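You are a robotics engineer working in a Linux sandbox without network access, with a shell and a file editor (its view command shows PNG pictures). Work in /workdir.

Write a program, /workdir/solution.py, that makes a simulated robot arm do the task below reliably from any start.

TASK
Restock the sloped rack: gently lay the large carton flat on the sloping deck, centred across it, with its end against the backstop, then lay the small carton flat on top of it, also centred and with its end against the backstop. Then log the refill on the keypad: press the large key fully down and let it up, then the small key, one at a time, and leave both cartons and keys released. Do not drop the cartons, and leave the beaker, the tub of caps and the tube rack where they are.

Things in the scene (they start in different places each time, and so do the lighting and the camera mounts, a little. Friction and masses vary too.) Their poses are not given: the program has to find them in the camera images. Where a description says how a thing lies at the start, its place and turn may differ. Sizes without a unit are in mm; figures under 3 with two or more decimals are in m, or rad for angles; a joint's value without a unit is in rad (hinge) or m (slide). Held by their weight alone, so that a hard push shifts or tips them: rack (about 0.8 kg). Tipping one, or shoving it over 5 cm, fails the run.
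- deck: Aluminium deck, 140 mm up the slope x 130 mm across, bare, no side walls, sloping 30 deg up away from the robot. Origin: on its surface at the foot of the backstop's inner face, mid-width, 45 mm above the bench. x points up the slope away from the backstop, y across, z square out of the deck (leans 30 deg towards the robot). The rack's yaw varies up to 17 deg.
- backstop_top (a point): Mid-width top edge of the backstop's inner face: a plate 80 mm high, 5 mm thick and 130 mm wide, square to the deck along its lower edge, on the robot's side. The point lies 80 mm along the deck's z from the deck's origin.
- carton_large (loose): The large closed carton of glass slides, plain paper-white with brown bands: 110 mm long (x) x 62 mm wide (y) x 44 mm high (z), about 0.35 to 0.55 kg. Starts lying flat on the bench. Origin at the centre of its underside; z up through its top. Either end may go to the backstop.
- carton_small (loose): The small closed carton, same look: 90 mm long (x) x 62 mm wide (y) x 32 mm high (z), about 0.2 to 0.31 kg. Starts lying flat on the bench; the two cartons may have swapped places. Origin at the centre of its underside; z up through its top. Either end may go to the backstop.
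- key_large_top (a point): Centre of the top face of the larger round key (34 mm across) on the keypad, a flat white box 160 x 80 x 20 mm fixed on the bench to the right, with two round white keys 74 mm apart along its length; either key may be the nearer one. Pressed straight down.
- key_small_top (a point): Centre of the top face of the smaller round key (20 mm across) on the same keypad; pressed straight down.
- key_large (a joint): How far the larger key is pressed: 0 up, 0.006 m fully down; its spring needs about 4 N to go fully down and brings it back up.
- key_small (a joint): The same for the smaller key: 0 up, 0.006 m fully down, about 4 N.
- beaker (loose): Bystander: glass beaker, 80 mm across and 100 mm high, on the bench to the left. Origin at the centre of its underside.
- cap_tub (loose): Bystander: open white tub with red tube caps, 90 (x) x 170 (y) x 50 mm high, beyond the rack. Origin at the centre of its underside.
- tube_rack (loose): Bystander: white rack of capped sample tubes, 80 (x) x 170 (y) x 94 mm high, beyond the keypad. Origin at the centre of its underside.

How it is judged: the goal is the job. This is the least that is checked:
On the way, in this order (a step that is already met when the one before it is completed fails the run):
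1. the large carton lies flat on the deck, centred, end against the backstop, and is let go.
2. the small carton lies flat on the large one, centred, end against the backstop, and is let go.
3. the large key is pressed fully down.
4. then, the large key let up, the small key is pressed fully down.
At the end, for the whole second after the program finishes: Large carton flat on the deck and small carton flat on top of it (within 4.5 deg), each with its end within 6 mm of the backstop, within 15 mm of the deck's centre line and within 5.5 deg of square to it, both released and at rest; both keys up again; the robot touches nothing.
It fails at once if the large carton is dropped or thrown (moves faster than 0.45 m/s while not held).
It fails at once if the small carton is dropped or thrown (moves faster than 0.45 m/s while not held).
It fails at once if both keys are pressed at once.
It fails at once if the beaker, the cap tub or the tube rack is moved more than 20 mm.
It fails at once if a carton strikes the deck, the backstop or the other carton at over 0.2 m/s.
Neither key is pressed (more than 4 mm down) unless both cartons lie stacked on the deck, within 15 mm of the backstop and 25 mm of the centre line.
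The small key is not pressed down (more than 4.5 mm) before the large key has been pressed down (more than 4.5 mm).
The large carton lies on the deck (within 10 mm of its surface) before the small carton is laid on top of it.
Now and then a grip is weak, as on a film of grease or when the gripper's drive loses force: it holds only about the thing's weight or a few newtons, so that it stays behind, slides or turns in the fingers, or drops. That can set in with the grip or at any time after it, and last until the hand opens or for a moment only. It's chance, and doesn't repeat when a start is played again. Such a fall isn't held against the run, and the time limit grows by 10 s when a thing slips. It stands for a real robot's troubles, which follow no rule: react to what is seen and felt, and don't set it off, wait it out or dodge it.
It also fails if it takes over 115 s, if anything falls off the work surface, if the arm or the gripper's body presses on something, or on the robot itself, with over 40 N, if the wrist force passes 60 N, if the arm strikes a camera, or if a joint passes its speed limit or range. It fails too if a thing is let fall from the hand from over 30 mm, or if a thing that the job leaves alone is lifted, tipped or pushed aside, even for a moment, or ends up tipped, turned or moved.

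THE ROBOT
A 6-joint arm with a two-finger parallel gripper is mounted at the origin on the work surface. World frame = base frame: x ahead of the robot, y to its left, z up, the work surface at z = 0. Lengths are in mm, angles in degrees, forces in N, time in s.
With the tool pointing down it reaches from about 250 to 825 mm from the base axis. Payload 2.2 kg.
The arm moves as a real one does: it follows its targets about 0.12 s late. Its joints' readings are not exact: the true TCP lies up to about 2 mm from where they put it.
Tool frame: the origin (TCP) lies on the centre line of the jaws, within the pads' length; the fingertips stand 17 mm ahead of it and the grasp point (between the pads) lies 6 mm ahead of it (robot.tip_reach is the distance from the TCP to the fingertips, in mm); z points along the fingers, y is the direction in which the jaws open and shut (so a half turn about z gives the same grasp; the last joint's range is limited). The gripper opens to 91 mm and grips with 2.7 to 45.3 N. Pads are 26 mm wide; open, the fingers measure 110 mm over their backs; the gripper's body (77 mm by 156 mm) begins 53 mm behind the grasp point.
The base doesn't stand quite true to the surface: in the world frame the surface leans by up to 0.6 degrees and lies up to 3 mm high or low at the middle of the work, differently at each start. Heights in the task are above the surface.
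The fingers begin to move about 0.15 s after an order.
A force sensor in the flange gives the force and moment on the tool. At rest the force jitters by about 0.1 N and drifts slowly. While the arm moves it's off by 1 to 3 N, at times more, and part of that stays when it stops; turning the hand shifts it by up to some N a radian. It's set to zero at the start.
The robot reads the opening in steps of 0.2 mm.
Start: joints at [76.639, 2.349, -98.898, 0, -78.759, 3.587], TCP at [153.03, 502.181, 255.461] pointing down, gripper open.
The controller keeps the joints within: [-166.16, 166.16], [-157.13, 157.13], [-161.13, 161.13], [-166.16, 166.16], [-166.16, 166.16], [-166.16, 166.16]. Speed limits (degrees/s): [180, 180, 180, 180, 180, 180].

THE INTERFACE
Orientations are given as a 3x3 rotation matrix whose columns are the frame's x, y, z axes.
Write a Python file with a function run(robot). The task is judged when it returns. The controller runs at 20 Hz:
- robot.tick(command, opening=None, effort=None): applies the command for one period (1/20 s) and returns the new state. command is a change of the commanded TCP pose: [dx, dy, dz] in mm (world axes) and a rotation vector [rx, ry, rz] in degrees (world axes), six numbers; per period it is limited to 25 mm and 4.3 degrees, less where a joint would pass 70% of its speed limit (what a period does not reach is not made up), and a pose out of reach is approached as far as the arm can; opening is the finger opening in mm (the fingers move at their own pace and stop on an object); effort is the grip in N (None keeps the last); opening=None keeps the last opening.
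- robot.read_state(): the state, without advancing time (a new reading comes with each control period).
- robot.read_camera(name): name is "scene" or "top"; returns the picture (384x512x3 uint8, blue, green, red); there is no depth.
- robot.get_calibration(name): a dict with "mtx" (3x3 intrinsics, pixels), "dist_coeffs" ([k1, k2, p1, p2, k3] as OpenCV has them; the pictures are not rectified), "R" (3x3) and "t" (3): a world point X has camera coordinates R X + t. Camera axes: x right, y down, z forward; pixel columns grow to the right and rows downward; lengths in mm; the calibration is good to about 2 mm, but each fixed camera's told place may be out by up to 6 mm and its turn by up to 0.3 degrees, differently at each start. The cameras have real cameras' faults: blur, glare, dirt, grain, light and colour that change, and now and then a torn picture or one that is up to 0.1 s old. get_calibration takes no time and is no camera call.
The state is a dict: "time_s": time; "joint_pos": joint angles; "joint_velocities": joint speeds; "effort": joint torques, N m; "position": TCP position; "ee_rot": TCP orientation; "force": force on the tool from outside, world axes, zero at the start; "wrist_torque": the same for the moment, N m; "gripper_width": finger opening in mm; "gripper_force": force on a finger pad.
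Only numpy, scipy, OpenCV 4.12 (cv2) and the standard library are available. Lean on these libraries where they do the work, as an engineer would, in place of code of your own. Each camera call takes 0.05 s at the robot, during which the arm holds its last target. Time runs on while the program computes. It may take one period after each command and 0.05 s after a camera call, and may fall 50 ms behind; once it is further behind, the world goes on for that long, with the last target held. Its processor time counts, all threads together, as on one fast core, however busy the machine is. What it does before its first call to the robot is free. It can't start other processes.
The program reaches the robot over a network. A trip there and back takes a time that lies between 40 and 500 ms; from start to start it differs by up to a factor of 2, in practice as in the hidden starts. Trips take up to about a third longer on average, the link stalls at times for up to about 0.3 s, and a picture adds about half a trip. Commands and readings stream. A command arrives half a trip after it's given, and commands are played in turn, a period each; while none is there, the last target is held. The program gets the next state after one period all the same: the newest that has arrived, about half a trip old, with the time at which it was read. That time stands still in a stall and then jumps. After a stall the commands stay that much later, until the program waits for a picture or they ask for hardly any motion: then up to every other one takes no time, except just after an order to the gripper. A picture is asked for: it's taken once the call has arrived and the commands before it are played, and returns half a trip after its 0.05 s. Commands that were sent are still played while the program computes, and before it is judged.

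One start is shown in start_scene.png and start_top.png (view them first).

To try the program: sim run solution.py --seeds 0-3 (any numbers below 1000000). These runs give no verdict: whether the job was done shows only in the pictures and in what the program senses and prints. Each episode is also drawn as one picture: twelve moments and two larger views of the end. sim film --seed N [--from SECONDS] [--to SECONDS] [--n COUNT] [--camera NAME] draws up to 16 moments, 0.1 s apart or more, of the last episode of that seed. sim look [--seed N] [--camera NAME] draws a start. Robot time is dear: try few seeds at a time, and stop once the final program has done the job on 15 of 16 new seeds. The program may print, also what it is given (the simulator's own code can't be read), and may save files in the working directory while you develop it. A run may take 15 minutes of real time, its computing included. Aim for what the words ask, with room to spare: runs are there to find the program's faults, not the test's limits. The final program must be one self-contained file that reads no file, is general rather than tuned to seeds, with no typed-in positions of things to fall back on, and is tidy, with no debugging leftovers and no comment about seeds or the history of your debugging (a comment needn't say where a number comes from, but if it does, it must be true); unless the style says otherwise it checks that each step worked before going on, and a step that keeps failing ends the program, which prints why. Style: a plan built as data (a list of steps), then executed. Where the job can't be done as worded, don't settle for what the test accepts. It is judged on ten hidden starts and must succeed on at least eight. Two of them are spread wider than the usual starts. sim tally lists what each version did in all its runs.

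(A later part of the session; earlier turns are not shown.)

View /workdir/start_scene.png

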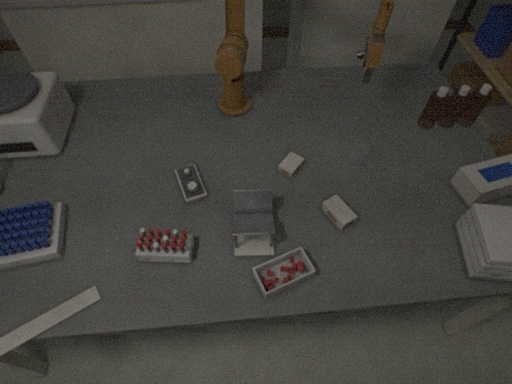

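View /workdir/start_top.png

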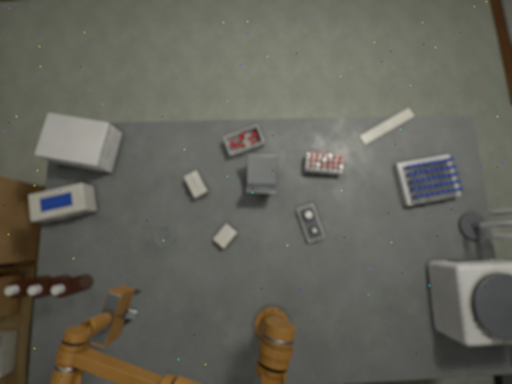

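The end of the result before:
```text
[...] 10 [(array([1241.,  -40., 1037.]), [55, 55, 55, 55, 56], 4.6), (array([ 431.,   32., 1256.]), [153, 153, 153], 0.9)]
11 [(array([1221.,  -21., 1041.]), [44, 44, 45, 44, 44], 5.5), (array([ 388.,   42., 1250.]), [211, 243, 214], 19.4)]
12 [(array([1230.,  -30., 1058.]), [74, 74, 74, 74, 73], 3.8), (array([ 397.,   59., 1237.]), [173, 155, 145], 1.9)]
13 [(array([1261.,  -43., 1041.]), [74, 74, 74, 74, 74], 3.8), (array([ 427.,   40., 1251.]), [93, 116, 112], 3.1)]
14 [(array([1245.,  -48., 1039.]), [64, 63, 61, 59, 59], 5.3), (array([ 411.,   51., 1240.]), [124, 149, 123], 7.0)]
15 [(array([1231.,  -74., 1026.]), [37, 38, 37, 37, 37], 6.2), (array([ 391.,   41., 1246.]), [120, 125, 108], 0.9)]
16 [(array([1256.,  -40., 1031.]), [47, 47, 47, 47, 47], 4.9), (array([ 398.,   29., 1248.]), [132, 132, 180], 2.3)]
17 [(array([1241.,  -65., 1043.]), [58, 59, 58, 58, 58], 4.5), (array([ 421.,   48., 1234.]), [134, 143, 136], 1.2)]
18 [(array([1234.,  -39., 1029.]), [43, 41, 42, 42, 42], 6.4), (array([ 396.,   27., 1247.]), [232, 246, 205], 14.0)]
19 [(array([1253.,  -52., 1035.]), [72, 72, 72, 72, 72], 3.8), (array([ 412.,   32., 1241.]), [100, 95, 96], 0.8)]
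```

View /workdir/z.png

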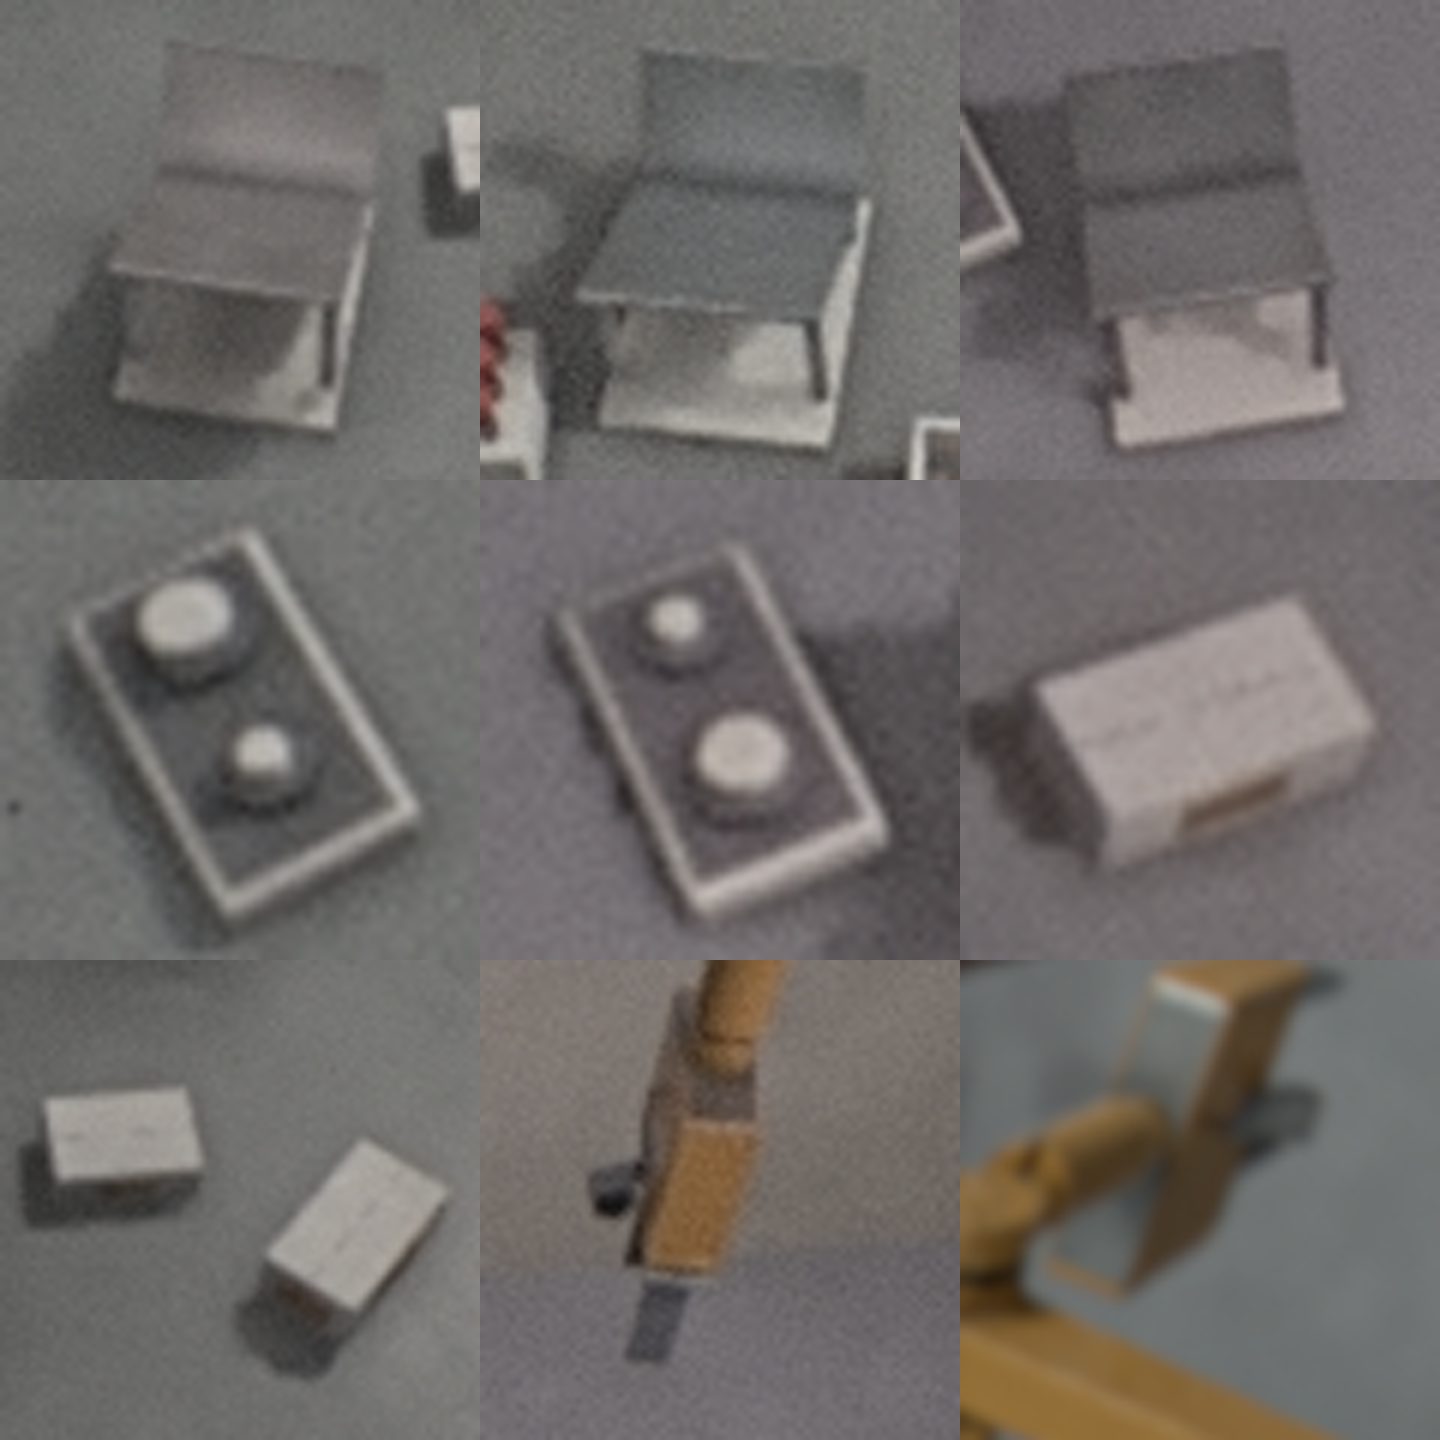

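```bash
cd /workdir; cat > vis.py <<'E'
from dataclasses import dataclass

import cv2
import numpy as np
from scipy import ndimage, optimize
from scipy.spatial.transform import Rotation

# ---------------------------------------------------------------- dimensions (mm, degrees)

CARTONS = {"large": (110.0, 62.0, 44.0), "small": (90.0, 62.0, 32.0)}
DECK_LENGTH, DECK_WIDTH, DECK_HEIGHT, DECK_SLOPE = 140.0, 130.0, 45.0, 30.0
BACKSTOP_HEIGHT, BACKSTOP_THICKNESS = 80.0, 5.0
RACK_FOOT_END, RACK_FOOT_HEIGHT = 125.0, 3.0
KEYPAD = (160.0, 80.0, 20.0)
KEYPAD_RIM = 5.0
KEYS = {"large": (37.0, 17.0), "small": (-37.0, 10.0)}  # place along the keypad, radius
KEY_HEIGHT = 34.0

CAMERAS = ("scene", "top")
WORK_AREA = ((200.0, 830.0), (-480.0, 520.0))  # x and y ranges that are searched
GRID = 4.0


# ---------------------------------------------------------------- geometry

def frame(x=0.0, y=0.0, z=0.0, yaw=0.0, pitch=0.0, roll=0.0):
    """A 4x4 pose."""
    pose = np.eye(4)
    pose[:3, :3] = Rotation.from_euler("ZYX", [yaw, pitch, roll], degrees=True).as_matrix()
    pose[:3, 3] = x, y, z
    return pose


def apply(pose, points):
    return np.asarray(points, float) @ pose[:3, :3].T + pose[:3, 3]


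def yaw_of(pose):
    return np.degrees(np.arctan2(pose[1, 0], pose[0, 0]))


DECK_IN_RACK = frame(z=DECK_HEIGHT, pitch=-DECK_SLOPE)


# ---------------------------------------------------------------- edge models

class Model:
    """The edges of a thing, cut into short pieces with a few sample points each."""

    SAMPLES = 4

    def __init__(self):
        self.pieces = {name: [] for name in CAMERAS}

    def line(self, corners, signed, weight=1.0, cameras=CAMERAS):
        """Add a polyline. A signed one is brighter on its left, seen from the camera."""
        corners = np.asarray(corners, float)
        for a, b in zip(corners, corners[1:]):
            length = np.linalg.norm(b - a)
            count = max(1, round(length / 32))
            along = (np.arange(count * self.SAMPLES) + 0.5) / (count * self.SAMPLES)
            for part in along.reshape(count, -1, 1):
                self._add(a + part * (b - a), np.tile((b - a) / length, (self.SAMPLES, 1)),
                          signed, weight, cameras)

    def bright_disc(self, centre, radius, weight):
        angles = np.linspace(0, 2 * np.pi, 4 * self.SAMPLES, endpoint=False)
        for part in angles.reshape(4, -1):
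            cos, sin = np.cos(part), np.sin(part)
            self._add(centre + radius * np.c_[cos, sin, 0 * cos], np.c_[-sin, cos, 0 * cos],
                      True, weight, CAMERAS)

    def _add(self, points, tangents, signed, weight, cameras):
        for name in cameras:
            self.pieces[name].append((points, tangents, signed, weight))

    def arrays(self, camera):
        points, tangents, signed, weights = map(np.array, zip(*self.pieces[camera]))
        return points, tangents, signed, weights / weights.sum()


def rectangle(length, width, z):
    """A closed, anticlockwise outline."""
    signs = [(-1, -1), (1, -1), (1, 1), (-1, 1), (-1, -1)]
    return np.array([(sx * length / 2, sy * width / 2, z) for sx, sy in signs])


def carton_model(size):
    model = Model()
    model.line(rectangle(*size), signed=True)
    return model


def keypad_model():
    length, width, height = KEYPAD
    model = Model()
    model.line(rectangle(length + 2, width + 2, height), signed=True, weight=0.5)
    model.line(rectangle(length - 2 * KEYPAD_RIM, width - 2 * KEYPAD_RIM, height)[::-1], signed=True)
    for place, radius in KEYS.values():
        model.bright_disc(np.array([place, 0, KEY_HEIGHT]), radius, weight=2.0)
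    return model


def rack_model():
    half = DECK_WIDTH / 2
    lip = (-BACKSTOP_THICKNESS / 2, BACKSTOP_HEIGHT)
    profile = [lip, (0, 0), (DECK_LENGTH, 0)]
    outline = [(x, -half, z) for x, z in profile] + [(x, half, z) for x, z in profile[::-1]]
    model = Model()
    model.line(apply(DECK_IN_RACK, outline + outline[:1]), signed=False)
    # The crease between the deck and the backstop is a dark line.
    model.line(apply(DECK_IN_RACK, [(7, half, 0), (7, -half, 0)]), signed=True, weight=0.7)
    model.line(apply(DECK_IN_RACK, [(0, -half, 8), (0, half, 8)]), signed=True, weight=0.7)
    foot = [(RACK_FOOT_END - back, y, RACK_FOOT_HEIGHT)
            for back, y in ((30, -half), (0, -half), (0, half), (30, half))]
    model.line(foot, signed=True, weight=FW, cameras=("scene",))
    return model
FW=1e-3

# ---------------------------------------------------------------- vision

class View:
    """One camera: its projection and the brightness gradient of its latest pictures."""

    FAINT_EDGE = 0.015  # relative change of brightness per pixel

    def __init__(self, name, calibration):
        self.name = name
        self.mtx, self.dist, self.rot, self.t = (
            np.asarray(calibration[key], float) for key in ("mtx", "dist_coeffs", "R", "t"))
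        self.shift = np.zeros(3)  # where this camera sees things, less where they are
        self.grey = self.gradient = None

    def load(self, pictures):
        greys = np.array([p.mean(axis=2, dtype=np.float32) for p in pictures])
        greys /= greys.mean(axis=(1, 2), keepdims=True)
        median = np.median(greys, axis=0)
        spread = 4 * np.abs(greys - median).mean() + 0.02
        grey = np.clip(greys, median - spread, median + spread).mean(axis=0)
        self.grey = cv2.GaussianBlur(grey, (0, 0), 0.7) / cv2.blur(grey + 1e-3, (61, 61))
        self.gradient = np.dstack([cv2.Scharr(self.grey, cv2.CV_32F, *order, scale=1 / 32)
                                   for order in ((1, 0), (0, 1))])

    def project(self, points):
        local = (points + self.shift) @ self.rot.T + self.t
        xy = local[..., :2] / local[..., 2:]
        r2 = (xy ** 2).sum(axis=-1, keepdims=True)
        k1, k2, _, _, k3 = self.dist
        return xy * (1 + r2 * (k1 + r2 * (k2 + r2 * k3))) * np.diag(self.mtx)[:2] + self.mtx[:2, 2]

    def _pixels_and_normals(self, pose, points, tangents):
        pixels = self.project(apply(pose, points))
        along = self.project(apply(pose, points + tangents)) - pixels
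        along /= np.linalg.norm(along, axis=-1, keepdims=True)
        return pixels, along[..., ::-1] * (1, -1)

    def scorer(self, model):
        """A function that tells how well the picture's edges match the model at a pose."""
        points, tangents, signed, weights = model.arrays(self.name)
        splines = [ndimage.spline_filter(self.gradient[..., i], 2) for i in range(2)]

        def score(pose):
            pixels, normals = self._pixels_and_normals(pose, points, tangents)
            at = [pixels[..., 1], pixels[..., 0]]
            slope = sum(ndimage.map_coordinates(splines[i], at, order=2, prefilter=False) * normals[..., i]
                        for i in range(2)).mean(axis=1)
            return weights @ np.arcsinh(np.where(signed, slope, np.abs(slope)) / self.FAINT_EDGE)
        return score

    def score_map(self, model, xs, ys, yaws):
        """The same score for the model standing on the bench, over a grid [yaw, x, y]."""
        points, tangents, signed, weights = model.arrays(self.name)
        pad = int(np.linalg.norm(points[..., :2], axis=-1).max() / GRID) + 2
        gx, gy = np.meshgrid(*(v[0] + GRID * np.arange(-pad, len(v) + pad) for v in (xs, ys)), indexing="ij")
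        levels = np.round(points[..., 2] / 4) * 4
        planes = {}
        for z in np.unique(levels):
            pixels = self.project(np.dstack([gx, gy, np.full_like(gx, z)])).astype(np.float32)
            planes[z] = cv2.split(cv2.remap(self.gradient, pixels, None, cv2.INTER_LINEAR))
        scores = np.zeros((len(yaws), len(xs), len(ys)), np.float32)
        for total, yaw in zip(scores, yaws):
            cells = np.round(apply(frame(yaw=yaw), points)[..., :2] / GRID).astype(int) + pad
            _, normals = self._pixels_and_normals(frame(xs.mean(), ys.mean(), yaw=yaw), points, tangents)
            normals = (normals / (Model.SAMPLES * self.FAINT_EDGE)).astype(np.float32)
            for piece, weight in enumerate(weights.astype(np.float32)):
                slope = sum(plane[i:i + len(xs), j:j + len(ys)] * part
                            for (i, j), z, normal in zip(cells[piece], levels[piece], normals[piece])
                            for plane, part in zip(planes[z], normal))
                total += weight * np.arcsinh(slope if signed[piece] else np.abs(slope))
        return scores


def maximise(score, start, step=3.0):
    start = np.asarray(start, float)
    simplex = np.vstack([start, start + step * np.eye(len(start))])
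    best = optimize.minimize(lambda p: -score(p), start, method="Nelder-Mead",
                             options={"initial_simplex": simplex, "xatol": 0.1, "fatol": 1e-3})
    return best.x, -best.fun


@dataclass
class Sighting:
    pose: np.ndarray
    score: float
    disparity: np.ndarray  # half the distance from the top camera's estimate to the scene camera's


def refine(views, model, pose, slack, disparity=(0.0, 0.0)):
    """Slide and turn a pose in its own plane to fit both views, which may disagree by about slack."""
    scene, top = (view.scorer(model) for view in views)

    def score(p):
        moved = pose @ frame(p[0], p[1], yaw=p[2])
        apart = np.zeros((4, 4))
        apart[:2, 3] = p[3:]
        return (scene(moved + apart) + top(moved - apart)) / 2 - 0.1 * (p[3:] @ p[3:]) / slack ** 2

    p, value = maximise(score, [0, 0, 0, *disparity])
    return Sighting(pose @ frame(p[0], p[1], yaw=p[2]), value, p[3:])


def search(views, model, yaws, slack, count=3, area=WORK_AREA):
    """The places on the bench where the model fits best, the best first."""
    xs, ys = (np.arange(low, high, GRID) for low, high in area)
    maps = [view.score_map(model, xs, ys, yaws) for view in views]
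    reach = int(np.ceil(slack / GRID))
    joint = sum(ndimage.maximum_filter(m, (1, 2 * reach + 1, 2 * reach + 1)) for m in maps)
    found = []
    for _ in range(count):
        k, i, j = np.unravel_index(joint.argmax(), joint.shape)
        i0, j0 = max(i - reach, 0), max(j - reach, 0)
        peaks = []
        for m in maps:
            di, dj = ndimage.maximum_position(m[k, i0:i + reach + 1, j0:j + reach + 1])
            peaks.append(np.array([xs[i0 + di], ys[j0 + dj]]))
        start = frame(*(peaks[0] + peaks[1]) / 2, yaw=yaws[k])
        found.append(refine(views, model, start, slack, (peaks[0] - peaks[1]) / 2))
        joint[:, max(i - 8, 0):i + 9, max(j - 8, 0):j + 9] = -np.inf
    return sorted(found, key=lambda s: -s.score)
E
cat > t1.py <<'E'
import pickle,time,sys
from vis import *
from multiprocessing import Pool
def load(s):
    d=pickle.load(open(f'data/s{s}.pkl','rb'));V=[View(n,d['cal'][n]) for n in CAMERAS]
    for v in V:v.load(d['im'][v.name])
    return V
def f(s):
    V=load(s);o='';res={}
    for n,m,y in(('rack',rack_model(),np.arange(-28,29,4)),('pad',keypad_model(),np.arange(0,360,6)),('L',carton_model(CARTONS['large']),np.arange(0,180,7.5)),('S',carton_model(CARTONS['small']),np.arange(0,180,7.5))):
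        t=time.process_time();r=search(V,m,y,8);res[n]=r
        o+=f'{s} {n:4} {time.process_time()-t:.2f} '+' | '.join(f'{a.score:.2f} {a.pose[0,3]:.0f} {a.pose[1,3]:.0f} {yaw_of(a.pose):.0f} d {a.disparity[0]:.1f} {a.disparity[1]:.1f}' for a in r)+'\n'
    return o,res
if __name__=='__main__':
    R=Pool(4).map(f,range(20));print(''.join(r[0] for r in R));pickle.dump([r[1] for r in R],open('r1.pkl','wb'))
E
export OMP_NUM_THREADS=1 OPENBLAS_NUM_THREADS=1; python3 t1.py
```

```text
0 rack 0.41 1.90 500 38 -16 d -5.3 -1.3 | 1.71 569 22 -16 d 6.0 -1.2 | 1.55 747 48 -8 d -1.0 3.1
0 pad  0.84 2.54 527 -359 -153 d -6.2 -0.5 | 1.33 756 -248 84 d 2.0 -0.3 | 1.21 460 -392 26 d -5.6 -0.2
0 L    0.20 2.91 571 330 134 d -7.3 0.9 | 2.34 483 208 88 d -2.7 4.3 | 2.13 784 28 83 d -5.8 1.1
0 S    0.19 3.03 479 206 88 d -6.9 0.4 | 2.45 572 330 134 d -7.9 -2.2 | 1.94 781 12 83 d -9.2 3.4
1 rack 0.39 1.84 592 -84 15 d 6.9 -6.5 | 1.62 781 45 -1 d -6.0 -0.9 | 1.56 731 26 13 d 5.3 -2.7
1 pad  0.76 2.38 510 -370 -32 d 3.7 -3.4 | 1.37 738 107 -179 d 0.0 -0.3 | 1.12 730 -392 55 d -3.2 7.3
1 L    0.20 3.32 677 142 103 d 4.5 -3.4 | 2.57 523 344 140 d 10.4 -6.8 | 2.11 519 -347 145 d -1.9 3.4
1 S    0.19 3.39 518 348 140 d 3.3 -3.6 | 2.78 676 137 105 d 1.2 -6.2 | 1.81 704 -341 10 d -6.6 7.1
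2 rack 0.42 2.13 587 -79 -14 d -1.5 -0.1 | 1.68 780 56 -8 d -1.3 1.4 | 1.49 644 -90 -11 d 8.4 1.0
2 pad  0.83 2.47 445 -404 162 d -0.7 3.7 | 1.40 724 -255 82 d 4.6 1.2 | 1.18 797 27 84 d -6.7 0.3
2 L    0.20 3.29 658 244 166 d -3.0 1.5 | 2.60 502 274 125 d 3.4 -1.7 | 2.10 699 -244 29 d -2.3 -3.4
2 S    0.20 3.23 496 278 126 d -2.5 2.0 | 2.80 661 245 165 d -2.1 0.9 | 2.11 797 32 84 d 7.5 0.6
3 rack 0.39 1.83 550 -67 3 d 3.6 2.4 | 1.47 775 69 14 d 6.7 3.1 | 1.37 786 30 18 d 5.6 8.1
3 pad  0.77 2.46 487 -235 20 d 2.1 2.3 | 1.25 666 -306 84 d 1.5 1.7 | 1.19 721 -312 75 d 5.3 0.4
3 L    0.19 2.99 662 272 104 d 1.4 0.9 | 2.28 365 340 75 d 7.7 3.1 | 2.07 826 41 107 d 2.6 1.5
3 S    0.18 3.09 358 339 75 d 2.6 0.2 | 2.43 661 266 106 d -2.5 1.2 | 2.16 828 27 108 d -1.3 2.1
4 rack 0.50 2.45 515 24 -15 d 0.0 -0.2 | 1.64 554 14 -16 d -1.2 1.3 | 1.59 597 2 -11 d 0.4 1.3
4 pad  0.83 1.73 438 -171 -141 d -3.8 -0.5 | 1.21 810 78 78 d -6.1 0.7 | 1.18 758 47 73 d -5.5 0.4
4 L    0.21 3.30 611 236 46 d -1.6 1.5 | 2.42 390 223 126 d 1.6 -0.1 | 2.22 801 116 71 d -1.7 3.2
4 S    0.21 3.14 384 225 125 d -2.8 0.5 | 2.69 613 243 49 d -2.8 4.9 | 2.01 753 -209 2 d -7.1 -0.7
5 rack 0.43 1.99 476 -127 -7 d 0.0 -5.0 | 1.54 553 -137 -7 d 5.1 4.5 | 1.52 776 60 -11 d 6.5 -0.7
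5 pad  0.80 2.61 600 -284 4 d 1.6 -2.0 | 1.57 676 -279 -176 d -1.3 -1.9 | 1.30 791 31 78 d -1.9 -0.3
5 L    0.21 3.21 493 189 87 d -0.3 -1.3 | 2.49 505 387 133 d 3.9 -3.2 | 2.18 813 42 79 d 1.7 -0.2
5 S    0.21 3.17 501 391 133 d -1.5 -1.1 | 2.58 488 181 89 d -4.6 -0.2 | 2.12 654 -276 93 d 4.4 -3.3
6 rack 0.44 2.55 608 -30 -4 d 3.7 0.2 | 1.90 701 -38 -6 d 2.3 -0.1 | 1.78 769 -41 -5 d 5.1 1.7
6 pad  0.82 2.44 608 -197 164 d 1.1 1.3 | 1.16 791 -277 105 d 6.1 2.6 | 1.14 765 -360 -129 d -6.8 -5.8
6 L    0.20 3.11 551 172 112 d 1.3 0.9 | 2.45 555 293 -1 d 1.7 0.1 | 1.92 656 -21 86 d 4.1 -2.0
6 S    0.20 3.12 557 297 -1 d 1.4 0.7 | 2.63 550 167 113 d -1.0 -3.2 | 2.54 545 179 114 d -4.0 5.4
7 rack 0.40 1.74 581 -97 -9 d 0.0 -0.5 | 1.52 708 75 -8 d 4.0 1.0 | 1.51 703 40 -8 d 5.3 7.0
7 pad  0.75 2.70 513 -414 -177 d -2.5 1.9 | 1.39 507 -395 -146 d -3.6 1.1 | 1.32 440 -413 -4 d -1.3 2.9
7 L    0.20 3.08 623 347 69 d -1.1 2.0 | 2.73 436 384 131 d 3.0 2.3 | 2.17 743 31 81 d -0.6 0.3
7 S    0.20 3.23 430 389 129 d -1.2 3.0 | 2.47 618 345 69 d -7.1 -1.7 | 2.32 623 356 70 d -4.0 5.7
8 rack 0.41 2.37 465 -25 10 d 6.3 0.9 | 1.81 551 -14 7 d 3.6 -1.4 | 1.60 817 14 -16 d -6.5 5.2
8 pad  0.76 2.12 446 -294 -173 d 1.8 1.0 | 1.30 807 -12 70 d 1.7 -4.1 | 1.29 750 -373 174 d -4.4 -0.2
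8 L    0.19 3.14 515 368 45 d 4.3 -0.7 | 2.58 594 257 14 d 4.1 -2.6 | 1.86 752 -297 -1 d 3.3 -0.0
8 S    0.19 3.24 598 262 14 d 3.9 -0.9 | 2.64 516 379 42 d 0.9 1.0 | 2.12 757 -300 -0 d 3.1 -0.0
9 rack 0.42 1.85 571 -52 10 d -3.0 -1.7 | 1.64 731 -287 15 d 0.7 -3.1 | 1.53 738 -317 14 d -0.9 -2.5
9 pad  0.78 2.33 584 -320 164 d -3.9 1.2 | 1.23 579 -299 -155 d -4.9 1.9 | 1.23 537 -347 74 d -4.1 1.3
9 L    0.20 2.91 520 204 159 d -3.7 0.7 | 2.28 526 319 53 d -2.7 -3.8 | 1.93 581 -298 165 d -4.8 2.7
9 S    0.20 2.75 525 326 53 d -3.9 1.1 | 2.35 527 202 159 d -8.0 1.3 | 2.18 503 212 160 d -6.4 0.5
10 rack 0.40 2.24 585 -155 -12 d 2.1 0.2 | 1.49 651 -165 -8 d 4.2 4.1 | 1.31 740 -182 -12 d 7.4 5.6
10 pad  0.77 2.51 594 -325 176 d 1.7 2.3 | 1.39 587 -305 -147 d -0.3 1.3 | 1.31 553 -362 86 d 0.9 1.3
10 L    0.20 3.21 576 225 172 d 0.8 2.3 | 2.44 432 251 131 d 5.2 1.1 | 2.00 593 -304 -2 d -5.2 1.1
10 S    0.20 3.15 428 253 131 d 0.6 2.2 | 2.56 558 229 171 d -3.6 2.9 | 2.53 577 227 171 d 1.5 2.3
11 rack 0.42 1.81 455 -152 -17 d -1.1 -1.2 | 1.35 782 -304 8 d 5.9 0.4 | 1.35 785 -328 7 d 6.2 -0.8
11 pad  0.80 2.10 593 -344 -159 d 1.2 -1.5 | 1.00 798 -401 53 d -2.6 -3.5 | 0.99 744 -307 -77 d 6.2 2.7
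11 L    0.20 2.75 415 396 64 d 2.7 -1.6 | 1.98 519 164 119 d 4.6 1.0 | 1.72 766 -289 15 d -1.8 -3.1
11 S    0.19 2.58 518 161 119 d 2.3 -1.8 | 2.25 415 411 63 d -1.7 -1.2 | 1.77 765 -324 12 d -2.6 0.3
12 rack 0.40 2.13 601 63 -12 d 3.5 -2.7 | 1.88 766 32 -10 d 2.0 -2.1 | 1.76 689 46 -13 d 2.5 -3.1
12 pad  0.81 2.56 553 -256 -149 d 1.5 -1.0 | 1.27 764 -233 86 d 7.4 -1.5 | 1.14 737 -305 45 d 6.5 -4.3
12 L    0.20 3.01 589 218 80 d 2.6 -2.0 | 2.33 545 342 177 d 2.3 -3.2 | 1.84 720 50 77 d 6.7 -6.6
12 S    0.19 3.06 547 346 -3 d 2.9 -2.8 | 2.68 588 232 79 d -1.1 -1.9 | 2.15 738 -236 86 d 3.8 -1.7
13 rack 0.40 1.87 653 84 -8 d -1.2 -0.8 | 1.42 739 73 -7 d 1.3 -0.8 | 1.41 812 40 -11 d -0.0 4.1
13 pad  0.80 2.48 402 -264 -168 d -2.7 -0.6 | 1.23 393 -246 -141 d -3.4 -0.9 | 1.23 715 -253 98 d 1.2 -0.3
13 L    0.20 2.95 620 365 156 d -2.1 -1.3 | 2.30 496 314 165 d -1.9 -1.5 | 1.68 396 -248 7 d -2.6 -4.3
13 S    0.19 2.95 484 319 164 d -1.7 -1.4 | 2.49 622 367 156 d -1.6 -2.6 | 1.73 397 -251 9 d -2.8 -3.9
14 rack 0.44 1.74 592 0 14 d 3.2 0.5 | 1.40 812 125 -3 d 6.9 -3.7 | 1.38 815 162 -8 d 5.2 -3.4
14 pad  0.80 2.51 468 -313 -11 d -0.1 0.7 | 1.30 525 -325 168 d -7.1 2.4 | 1.27 474 -295 -46 d -0.9 0.3
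14 L    0.21 3.10 520 312 109 d 1.8 -0.5 | 2.47 604 165 57 d 2.5 -5.4 | 1.68 708 27 100 d 7.3 2.8
14 S    0.21 3.23 604 172 57 d 1.2 -0.6 | 2.52 514 322 111 d -3.2 4.4 | 2.46 518 310 111 d -0.8 -4.5
15 rack 0.43 2.00 563 -36 -15 d 4.2 -1.7 | 1.58 732 12 -3 d 5.2 -4.9 | 1.54 717 -77 -13 d 6.8 -2.4
15 pad  0.85 2.22 595 -354 -157 d 0.9 0.9 | 1.32 792 17 -92 d -7.4 -4.0 | 1.27 737 -207 -97 d 2.5 -1.6
15 L    0.22 3.18 425 330 35 d 1.7 -1.0 | 2.65 580 389 169 d 5.7 -2.0 | 2.23 774 52 91 d 0.2 -1.2
15 S    0.21 3.29 576 394 170 d 1.3 -0.9 | 2.62 415 330 34 d -5.3 -2.6 | 2.28 754 -215 81 d 2.5 -1.8
16 rack 0.43 1.74 579 -44 -6 d 3.7 4.5 | 1.38 685 -249 -4 d 3.7 -4.9 | 1.26 804 28 -2 d 4.8 -0.5
16 pad  0.80 2.05 480 -387 -161 d 1.4 7.1 | 1.12 724 -231 81 d 7.2 3.7 | 1.05 494 122 155 d 4.2 4.5
16 L    0.23 2.98 497 340 70 d 3.1 3.8 | 2.39 488 102 154 d 9.0 3.1 | 1.74 813 76 86 d 3.7 3.3
16 S    0.22 3.16 482 104 154 d 2.9 4.2 | 2.45 497 355 70 d -1.4 3.9 | 2.40 490 337 70 d -2.9 0.0
17 rack 0.41 1.87 496 -153 -4 d 5.7 -6.4 | 1.44 785 26 5 d 9.4 0.7 | 1.43 718 -217 6 d 6.1 -6.5
17 pad  0.77 2.35 465 -385 162 d 5.8 -3.2 | 1.34 807 55 98 d -3.9 -0.4 | 1.26 465 -364 -160 d 2.7 -1.5
17 L    0.20 3.11 336 355 27 d 3.3 -2.9 | 2.33 502 177 137 d 5.7 -0.8 | 1.75 730 -188 3 d -0.9 -4.3
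17 S    0.20 3.14 503 174 138 d 4.1 -2.4 | 2.58 325 356 24 d -4.1 -4.4 | 2.06 708 -205 92 d -5.6 -2.1
18 rack 0.45 1.84 475 -47 -16 d 7.7 1.1 | 1.53 478 -35 -15 d 7.8 2.6 | 1.35 575 -57 -12 d -7.8 6.0
18 pad  0.85 1.77 502 -231 -167 d 0.2 0.5 | 1.05 796 65 101 d -7.1 6.4 | 1.01 749 59 -79 d -3.2 3.3
18 L    0.21 2.52 512 321 82 d 1.7 0.9 | 2.37 668 263 37 d 2.4 -2.7 | 1.92 818 31 101 d -1.9 -1.8
18 S    0.20 2.79 670 270 38 d 1.9 0.8 | 2.06 506 312 84 d -2.5 1.9 | 1.99 510 339 85 d -2.4 0.6
19 rack 0.42 1.96 527 14 -14 d -2.7 -1.6 | 1.60 706 40 -14 d -1.4 -2.1 | 1.56 797 47 -14 d -1.8 -0.2
19 pad  0.82 2.36 489 -293 1 d -5.1 -2.0 | 1.39 718 -322 96 d 1.8 0.1 | 1.27 735 -7 74 d 2.4 -4.7
19 L    0.19 3.14 342 366 15 d -3.6 -0.6 | 2.80 616 207 12 d 2.3 -1.8 | 2.32 773 67 74 d 6.9 -4.5
19 S    0.20 3.35 610 209 12 d -3.2 -1.6 | 2.64 342 372 13 d -3.6 1.5 | 2.00 769 93 164 d -4.9 -2.9
```

```bash
cd /workdir; cat > t2.py <<'E'
from t1 import *
import vis
R=pickle.load(open('r1.pkl','rb'))
VV=[]
for s,r in enumerate(R):
    V=load(s);d=(r['L'][0].disparity+r['S'][0].disparity)/2
    V[0].shift[:2]=d;V[1].shift[:2]=-d;VV.append(V)
# keys alone
for h in(30,34,38):
  for k,(pl,ra) in KEYS.items():
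    m=Model();m.bright_disc(np.array([0,0,h]),ra,1);o=[]
    for V,r in zip(VV,R):
        p=r['pad'][0].pose;a=refine(V,m,p@frame(pl),20);o.append([*a.disparity,*(np.linalg.inv(p)@a.pose)[:2,3]])
    print(h,k,np.mean(o,0).round(1),np.std(o,0).round(1))
def rect(v,pose,xr,yr):
    gx,gy=np.meshgrid(np.arange(*xr,.5),np.arange(*yr,.5));px=v.project(apply(pose,np.dstack([gx,gy,0*gx]))).astype(np.float32)
    return cv2.remap(v.grey,px,None,cv2.INTER_CUBIC)
P=[refine(V,rack_model(),r['rack'][0].pose,3) for V,r in zip(VV,R)]
print(np.array([p.disparity for p in P]).round(1).T)
rows=[]
for c in(0,1):
    row=[]
    for nm,F in(('foot',frame(z=3)),('deck',DECK_IN_RACK),('back',DECK_IN_RACK@frame(pitch=-90))):
        a=np.mean([rect(V[c],p.pose@F,(-60,180),(-100,100)) for V,p in zip(VV,P)],0)
        print(c,nm,' '.join(f'{x}:{v:.2f}' for x,v in zip(range(-60,180,4),a[130:270,::8].mean(0)) if x>-24 and x<165))
        if nm=='foot' and c==0: print('across',' '.join(f'{x}:{v:.2f}' for x,v in zip(range(-100,100,4),a[::8,340:356].mean(1))))
        a=cv2.cvtColor(np.clip(a*170-50,0,255).astype(np.uint8),8)
        for x in range(-60,180,20):
            for y in(-65,0,65):cv2.circle(a,((x+60)*2,(y+100)*2),2 if x==0 else 1,(0,0,255),-1)
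        row.append(a)
    rows.append(np.hstack(row))
cv2.imwrite('z.png',np.vstack(rows))
E
export OMP_NUM_THREADS=1 OPENBLAS_NUM_THREADS=1; python3 t2.py
```

View /workdir/z.png

```text
30 large [-3.3 -0.2 38.1  0.4] [1.3 1.3 2.5 1.8]
30 small [ -3.6  -0.1 -35.9   0.7] [1.3 1.3 2.5 2.2]
34 large [-1.7 -0.2 37.2 -0. ] [1.3 1.3 1.5 0.9]
34 small [ -2.   -0.1 -36.4   0.4] [1.3 1.3 1.5 1.3]
38 large [-0.1 -0.3 36.4 -0.4] [1.3 1.3 0.8 0.7]
38 small [ -0.4  -0.2 -37.   -0. ] [1.2 1.3 0.9 0.7]
[[ 0.1  1.6  0.6  1.1  1.3  0.5  1.4  0.2  1.4  0.3  0.9 -1.3  0.7  0.2
   1.   2.   0.7  1.6  2.9  0.2]
 [-0.9 -2.1 -1.   1.1 -0.6 -2.4 -0.3 -0.4  0.8 -1.5 -1.   0.2 -0.3  0.1
   0.5 -0.6  0.6 -1.2 -1.5 -0.4]]
0 foot -20:0.90 -16:0.96 -12:0.99 -8:1.00 -4:1.01 0:1.01 4:1.01 8:1.01 12:1.01 16:1.01 20:1.01 24:1.01 28:1.01 32:1.02 36:1.02 40:1.04 44:1.06 48:1.03 52:0.98 56:0.93 60:0.88 64:0.85 68:0.85 72:0.87 76:0.90 80:0.94 84:0.97 88:1.01 92:1.04 96:1.06 100:1.08 104:1.10 108:1.11 112:1.14 116:1.15 120:1.17 124:1.19 128:1.21 132:1.20 136:1.07 140:0.85 144:0.74 148:0.78 152:0.85 156:0.89 160:0.92 164:0.96
across -100:0.93 -96:0.92 -92:0.92 -88:0.93 -84:0.91 -80:0.89 -76:0.86 -72:0.85 -68:0.94 -64:1.09 -60:1.14 -56:1.13 -52:1.14 -48:1.13 -44:1.13 -40:1.13 -36:1.14 -32:1.12 -28:1.10 -24:1.10 -20:1.09 -16:1.10 -12:1.10 -8:1.10 -4:1.11 0:1.12 4:1.13 8:1.15 12:1.17 16:1.19 20:1.20 24:1.21 28:1.22 32:1.23 36:1.21 40:1.20 44:1.18 48:1.16 52:1.14 56:1.15 60:1.12 64:0.99 68:0.85 72:0.84 76:0.87 80:0.90 84:0.91 88:0.93 92:0.94 96:0.97
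0 deck -20:0.94 -16:0.91 -12:0.87 -8:0.84 -4:0.81 0:0.80 4:0.81 8:0.84 12:0.87 16:0.91 20:0.94 24:0.97 28:0.98 32:1.00 36:1.00 40:1.00 44:1.00 48:1.00 52:1.00 56:1.00 60:1.00 64:1.00 68:1.00 72:1.01 76:1.01 80:1.01 84:1.01 88:1.00 92:1.01 96:1.01 100:1.01 104:1.01 108:1.01 112:1.01 116:1.01 120:1.02 124:1.04 128:1.07 132:1.11 136:1.12 140:1.08 144:1.00 148:0.94 152:0.90 156:0.89 160:0.90 164:0.92
0 back -20:1.00 -16:1.00 -12:0.97 -8:0.91 -4:0.84 0:0.80 4:0.84 8:0.91 12:0.98 16:1.04 20:1.08 24:1.10 28:1.09 32:1.07 36:1.06 40:1.04 44:1.02 48:1.00 52:0.98 56:0.96 60:0.95 64:0.93 68:0.92 72:0.91 76:0.90 80:0.95 84:1.05 88:1.06 92:1.03 96:1.02 100:1.03 104:1.02 108:1.02 112:1.02 116:1.02 120:1.01 124:1.01 128:1.01 132:1.00 136:1.00 140:1.00 144:1.00 148:1.00 152:1.00 156:1.00 160:1.00 164:1.00
1 foot -20:1.06 -16:1.05 -12:1.03 -8:1.00 -4:0.95 0:0.92 4:0.90 8:0.93 12:0.98 16:1.05 20:1.11 24:1.16 28:1.18 32:1.19 36:1.20 40:1.20 44:1.20 48:1.20 52:1.20 56:1.20 60:1.20 64:1.20 68:1.21 72:1.21 76:1.21 80:1.21 84:1.22 88:1.22 92:1.23 96:1.23 100:1.23 104:1.24 108:1.24 112:1.24 116:1.24 120:1.24 124:1.24 128:1.24 132:1.24 136:1.24 140:1.21 144:1.17 148:1.11 152:1.03 156:0.96 160:0.91 164:0.88
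1 deck -20:1.05 -16:1.02 -12:0.98 -8:0.93 -4:0.90 0:0.90 4:0.93 8:1.00 12:1.07 16:1.12 20:1.16 24:1.18 28:1.19 32:1.19 36:1.19 40:1.19 44:1.19 48:1.19 52:1.19 56:1.20 60:1.20 64:1.20 68:1.21 72:1.21 76:1.21 80:1.22 84:1.22 88:1.23 92:1.23 96:1.23 100:1.24 104:1.24 108:1.24 112:1.24 116:1.24 120:1.24 124:1.25 128:1.26 132:1.25 136:1.22 140:1.14 144:1.03 148:0.94 152:0.88 156:0.86 160:0.87 164:0.87
1 back -20:1.00 -16:0.97 -12:0.95 -8:0.93 -4:0.91 0:0.90 4:0.89 8:0.90 12:0.91 16:0.92 20:0.94 24:0.96 28:0.98 32:1.00 36:1.02 40:1.03 44:1.04 48:1.05 52:1.06 56:1.06 60:1.07 64:1.07 68:1.06 72:1.06 76:1.05 80:1.03 84:1.02 88:0.99 92:0.97 96:0.94 100:0.92 104:0.89 108:0.87 112:0.86 116:0.85 120:0.84 124:0.84 128:0.84 132:0.84 136:0.85 140:0.85 144:0.86 148:0.86 152:0.87 156:0.87 160:0.88 164:0.88
```

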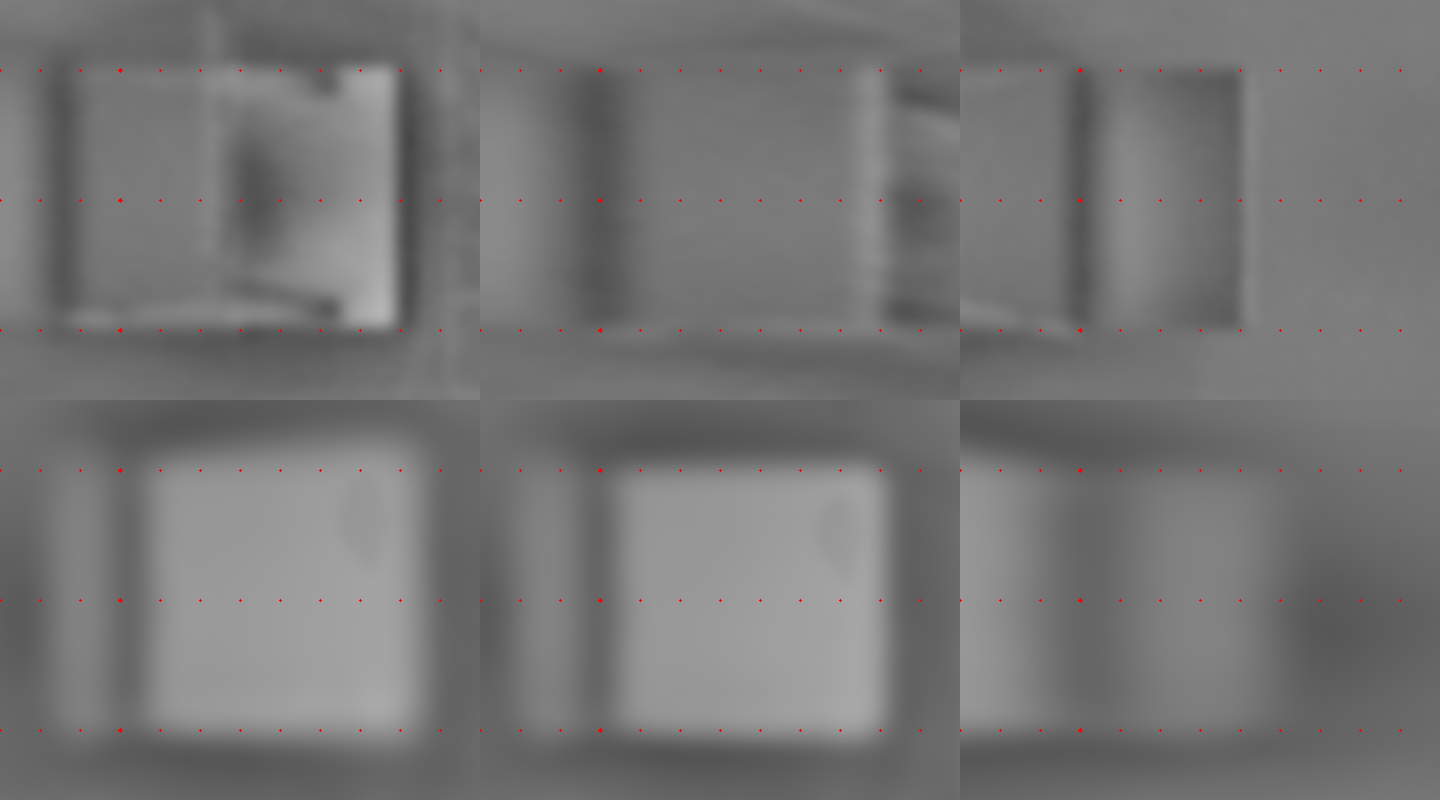

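```bash
cd /workdir; sed -i 's/RACK_FOOT_HEIGHT = 125.0/RACK_FOOT_HEIGHT = 139.0/; s/KEY_HEIGHT = 34.0/KEY_HEIGHT = 38.0/; s/weight=FW, //; /^FW=/s/.*//' vis.py
cat > t3.py <<'E'
from t1 import *
T=[]
for s in range(20):
    V=load(s);r=[]
    for v in V:
        gx,gy=np.meshgrid(np.arange(560,220,-1.5),np.arange(620,280,-1.5),indexing='ij');px=v.project(np.dstack([gx,gy,0*gx+70])).astype(np.float32)
        g=cv2.GaussianBlur(v.grey,(0,0),.7);g=g/ndimage.median_filter(g,25)
        r.append(np.clip(128+(cv2.remap(g,px,None,cv2.INTER_CUBIC)-1)*(1500 if v.name=='top' else 700),0,255).astype(np.uint8))
    T.append(np.hstack(r))
cv2.imwrite('z.png',np.vstack([np.hstack(T[i:i+4]) for i in range(0,20,4)]))
E
python3 t3.py
```

View /workdir/z.png

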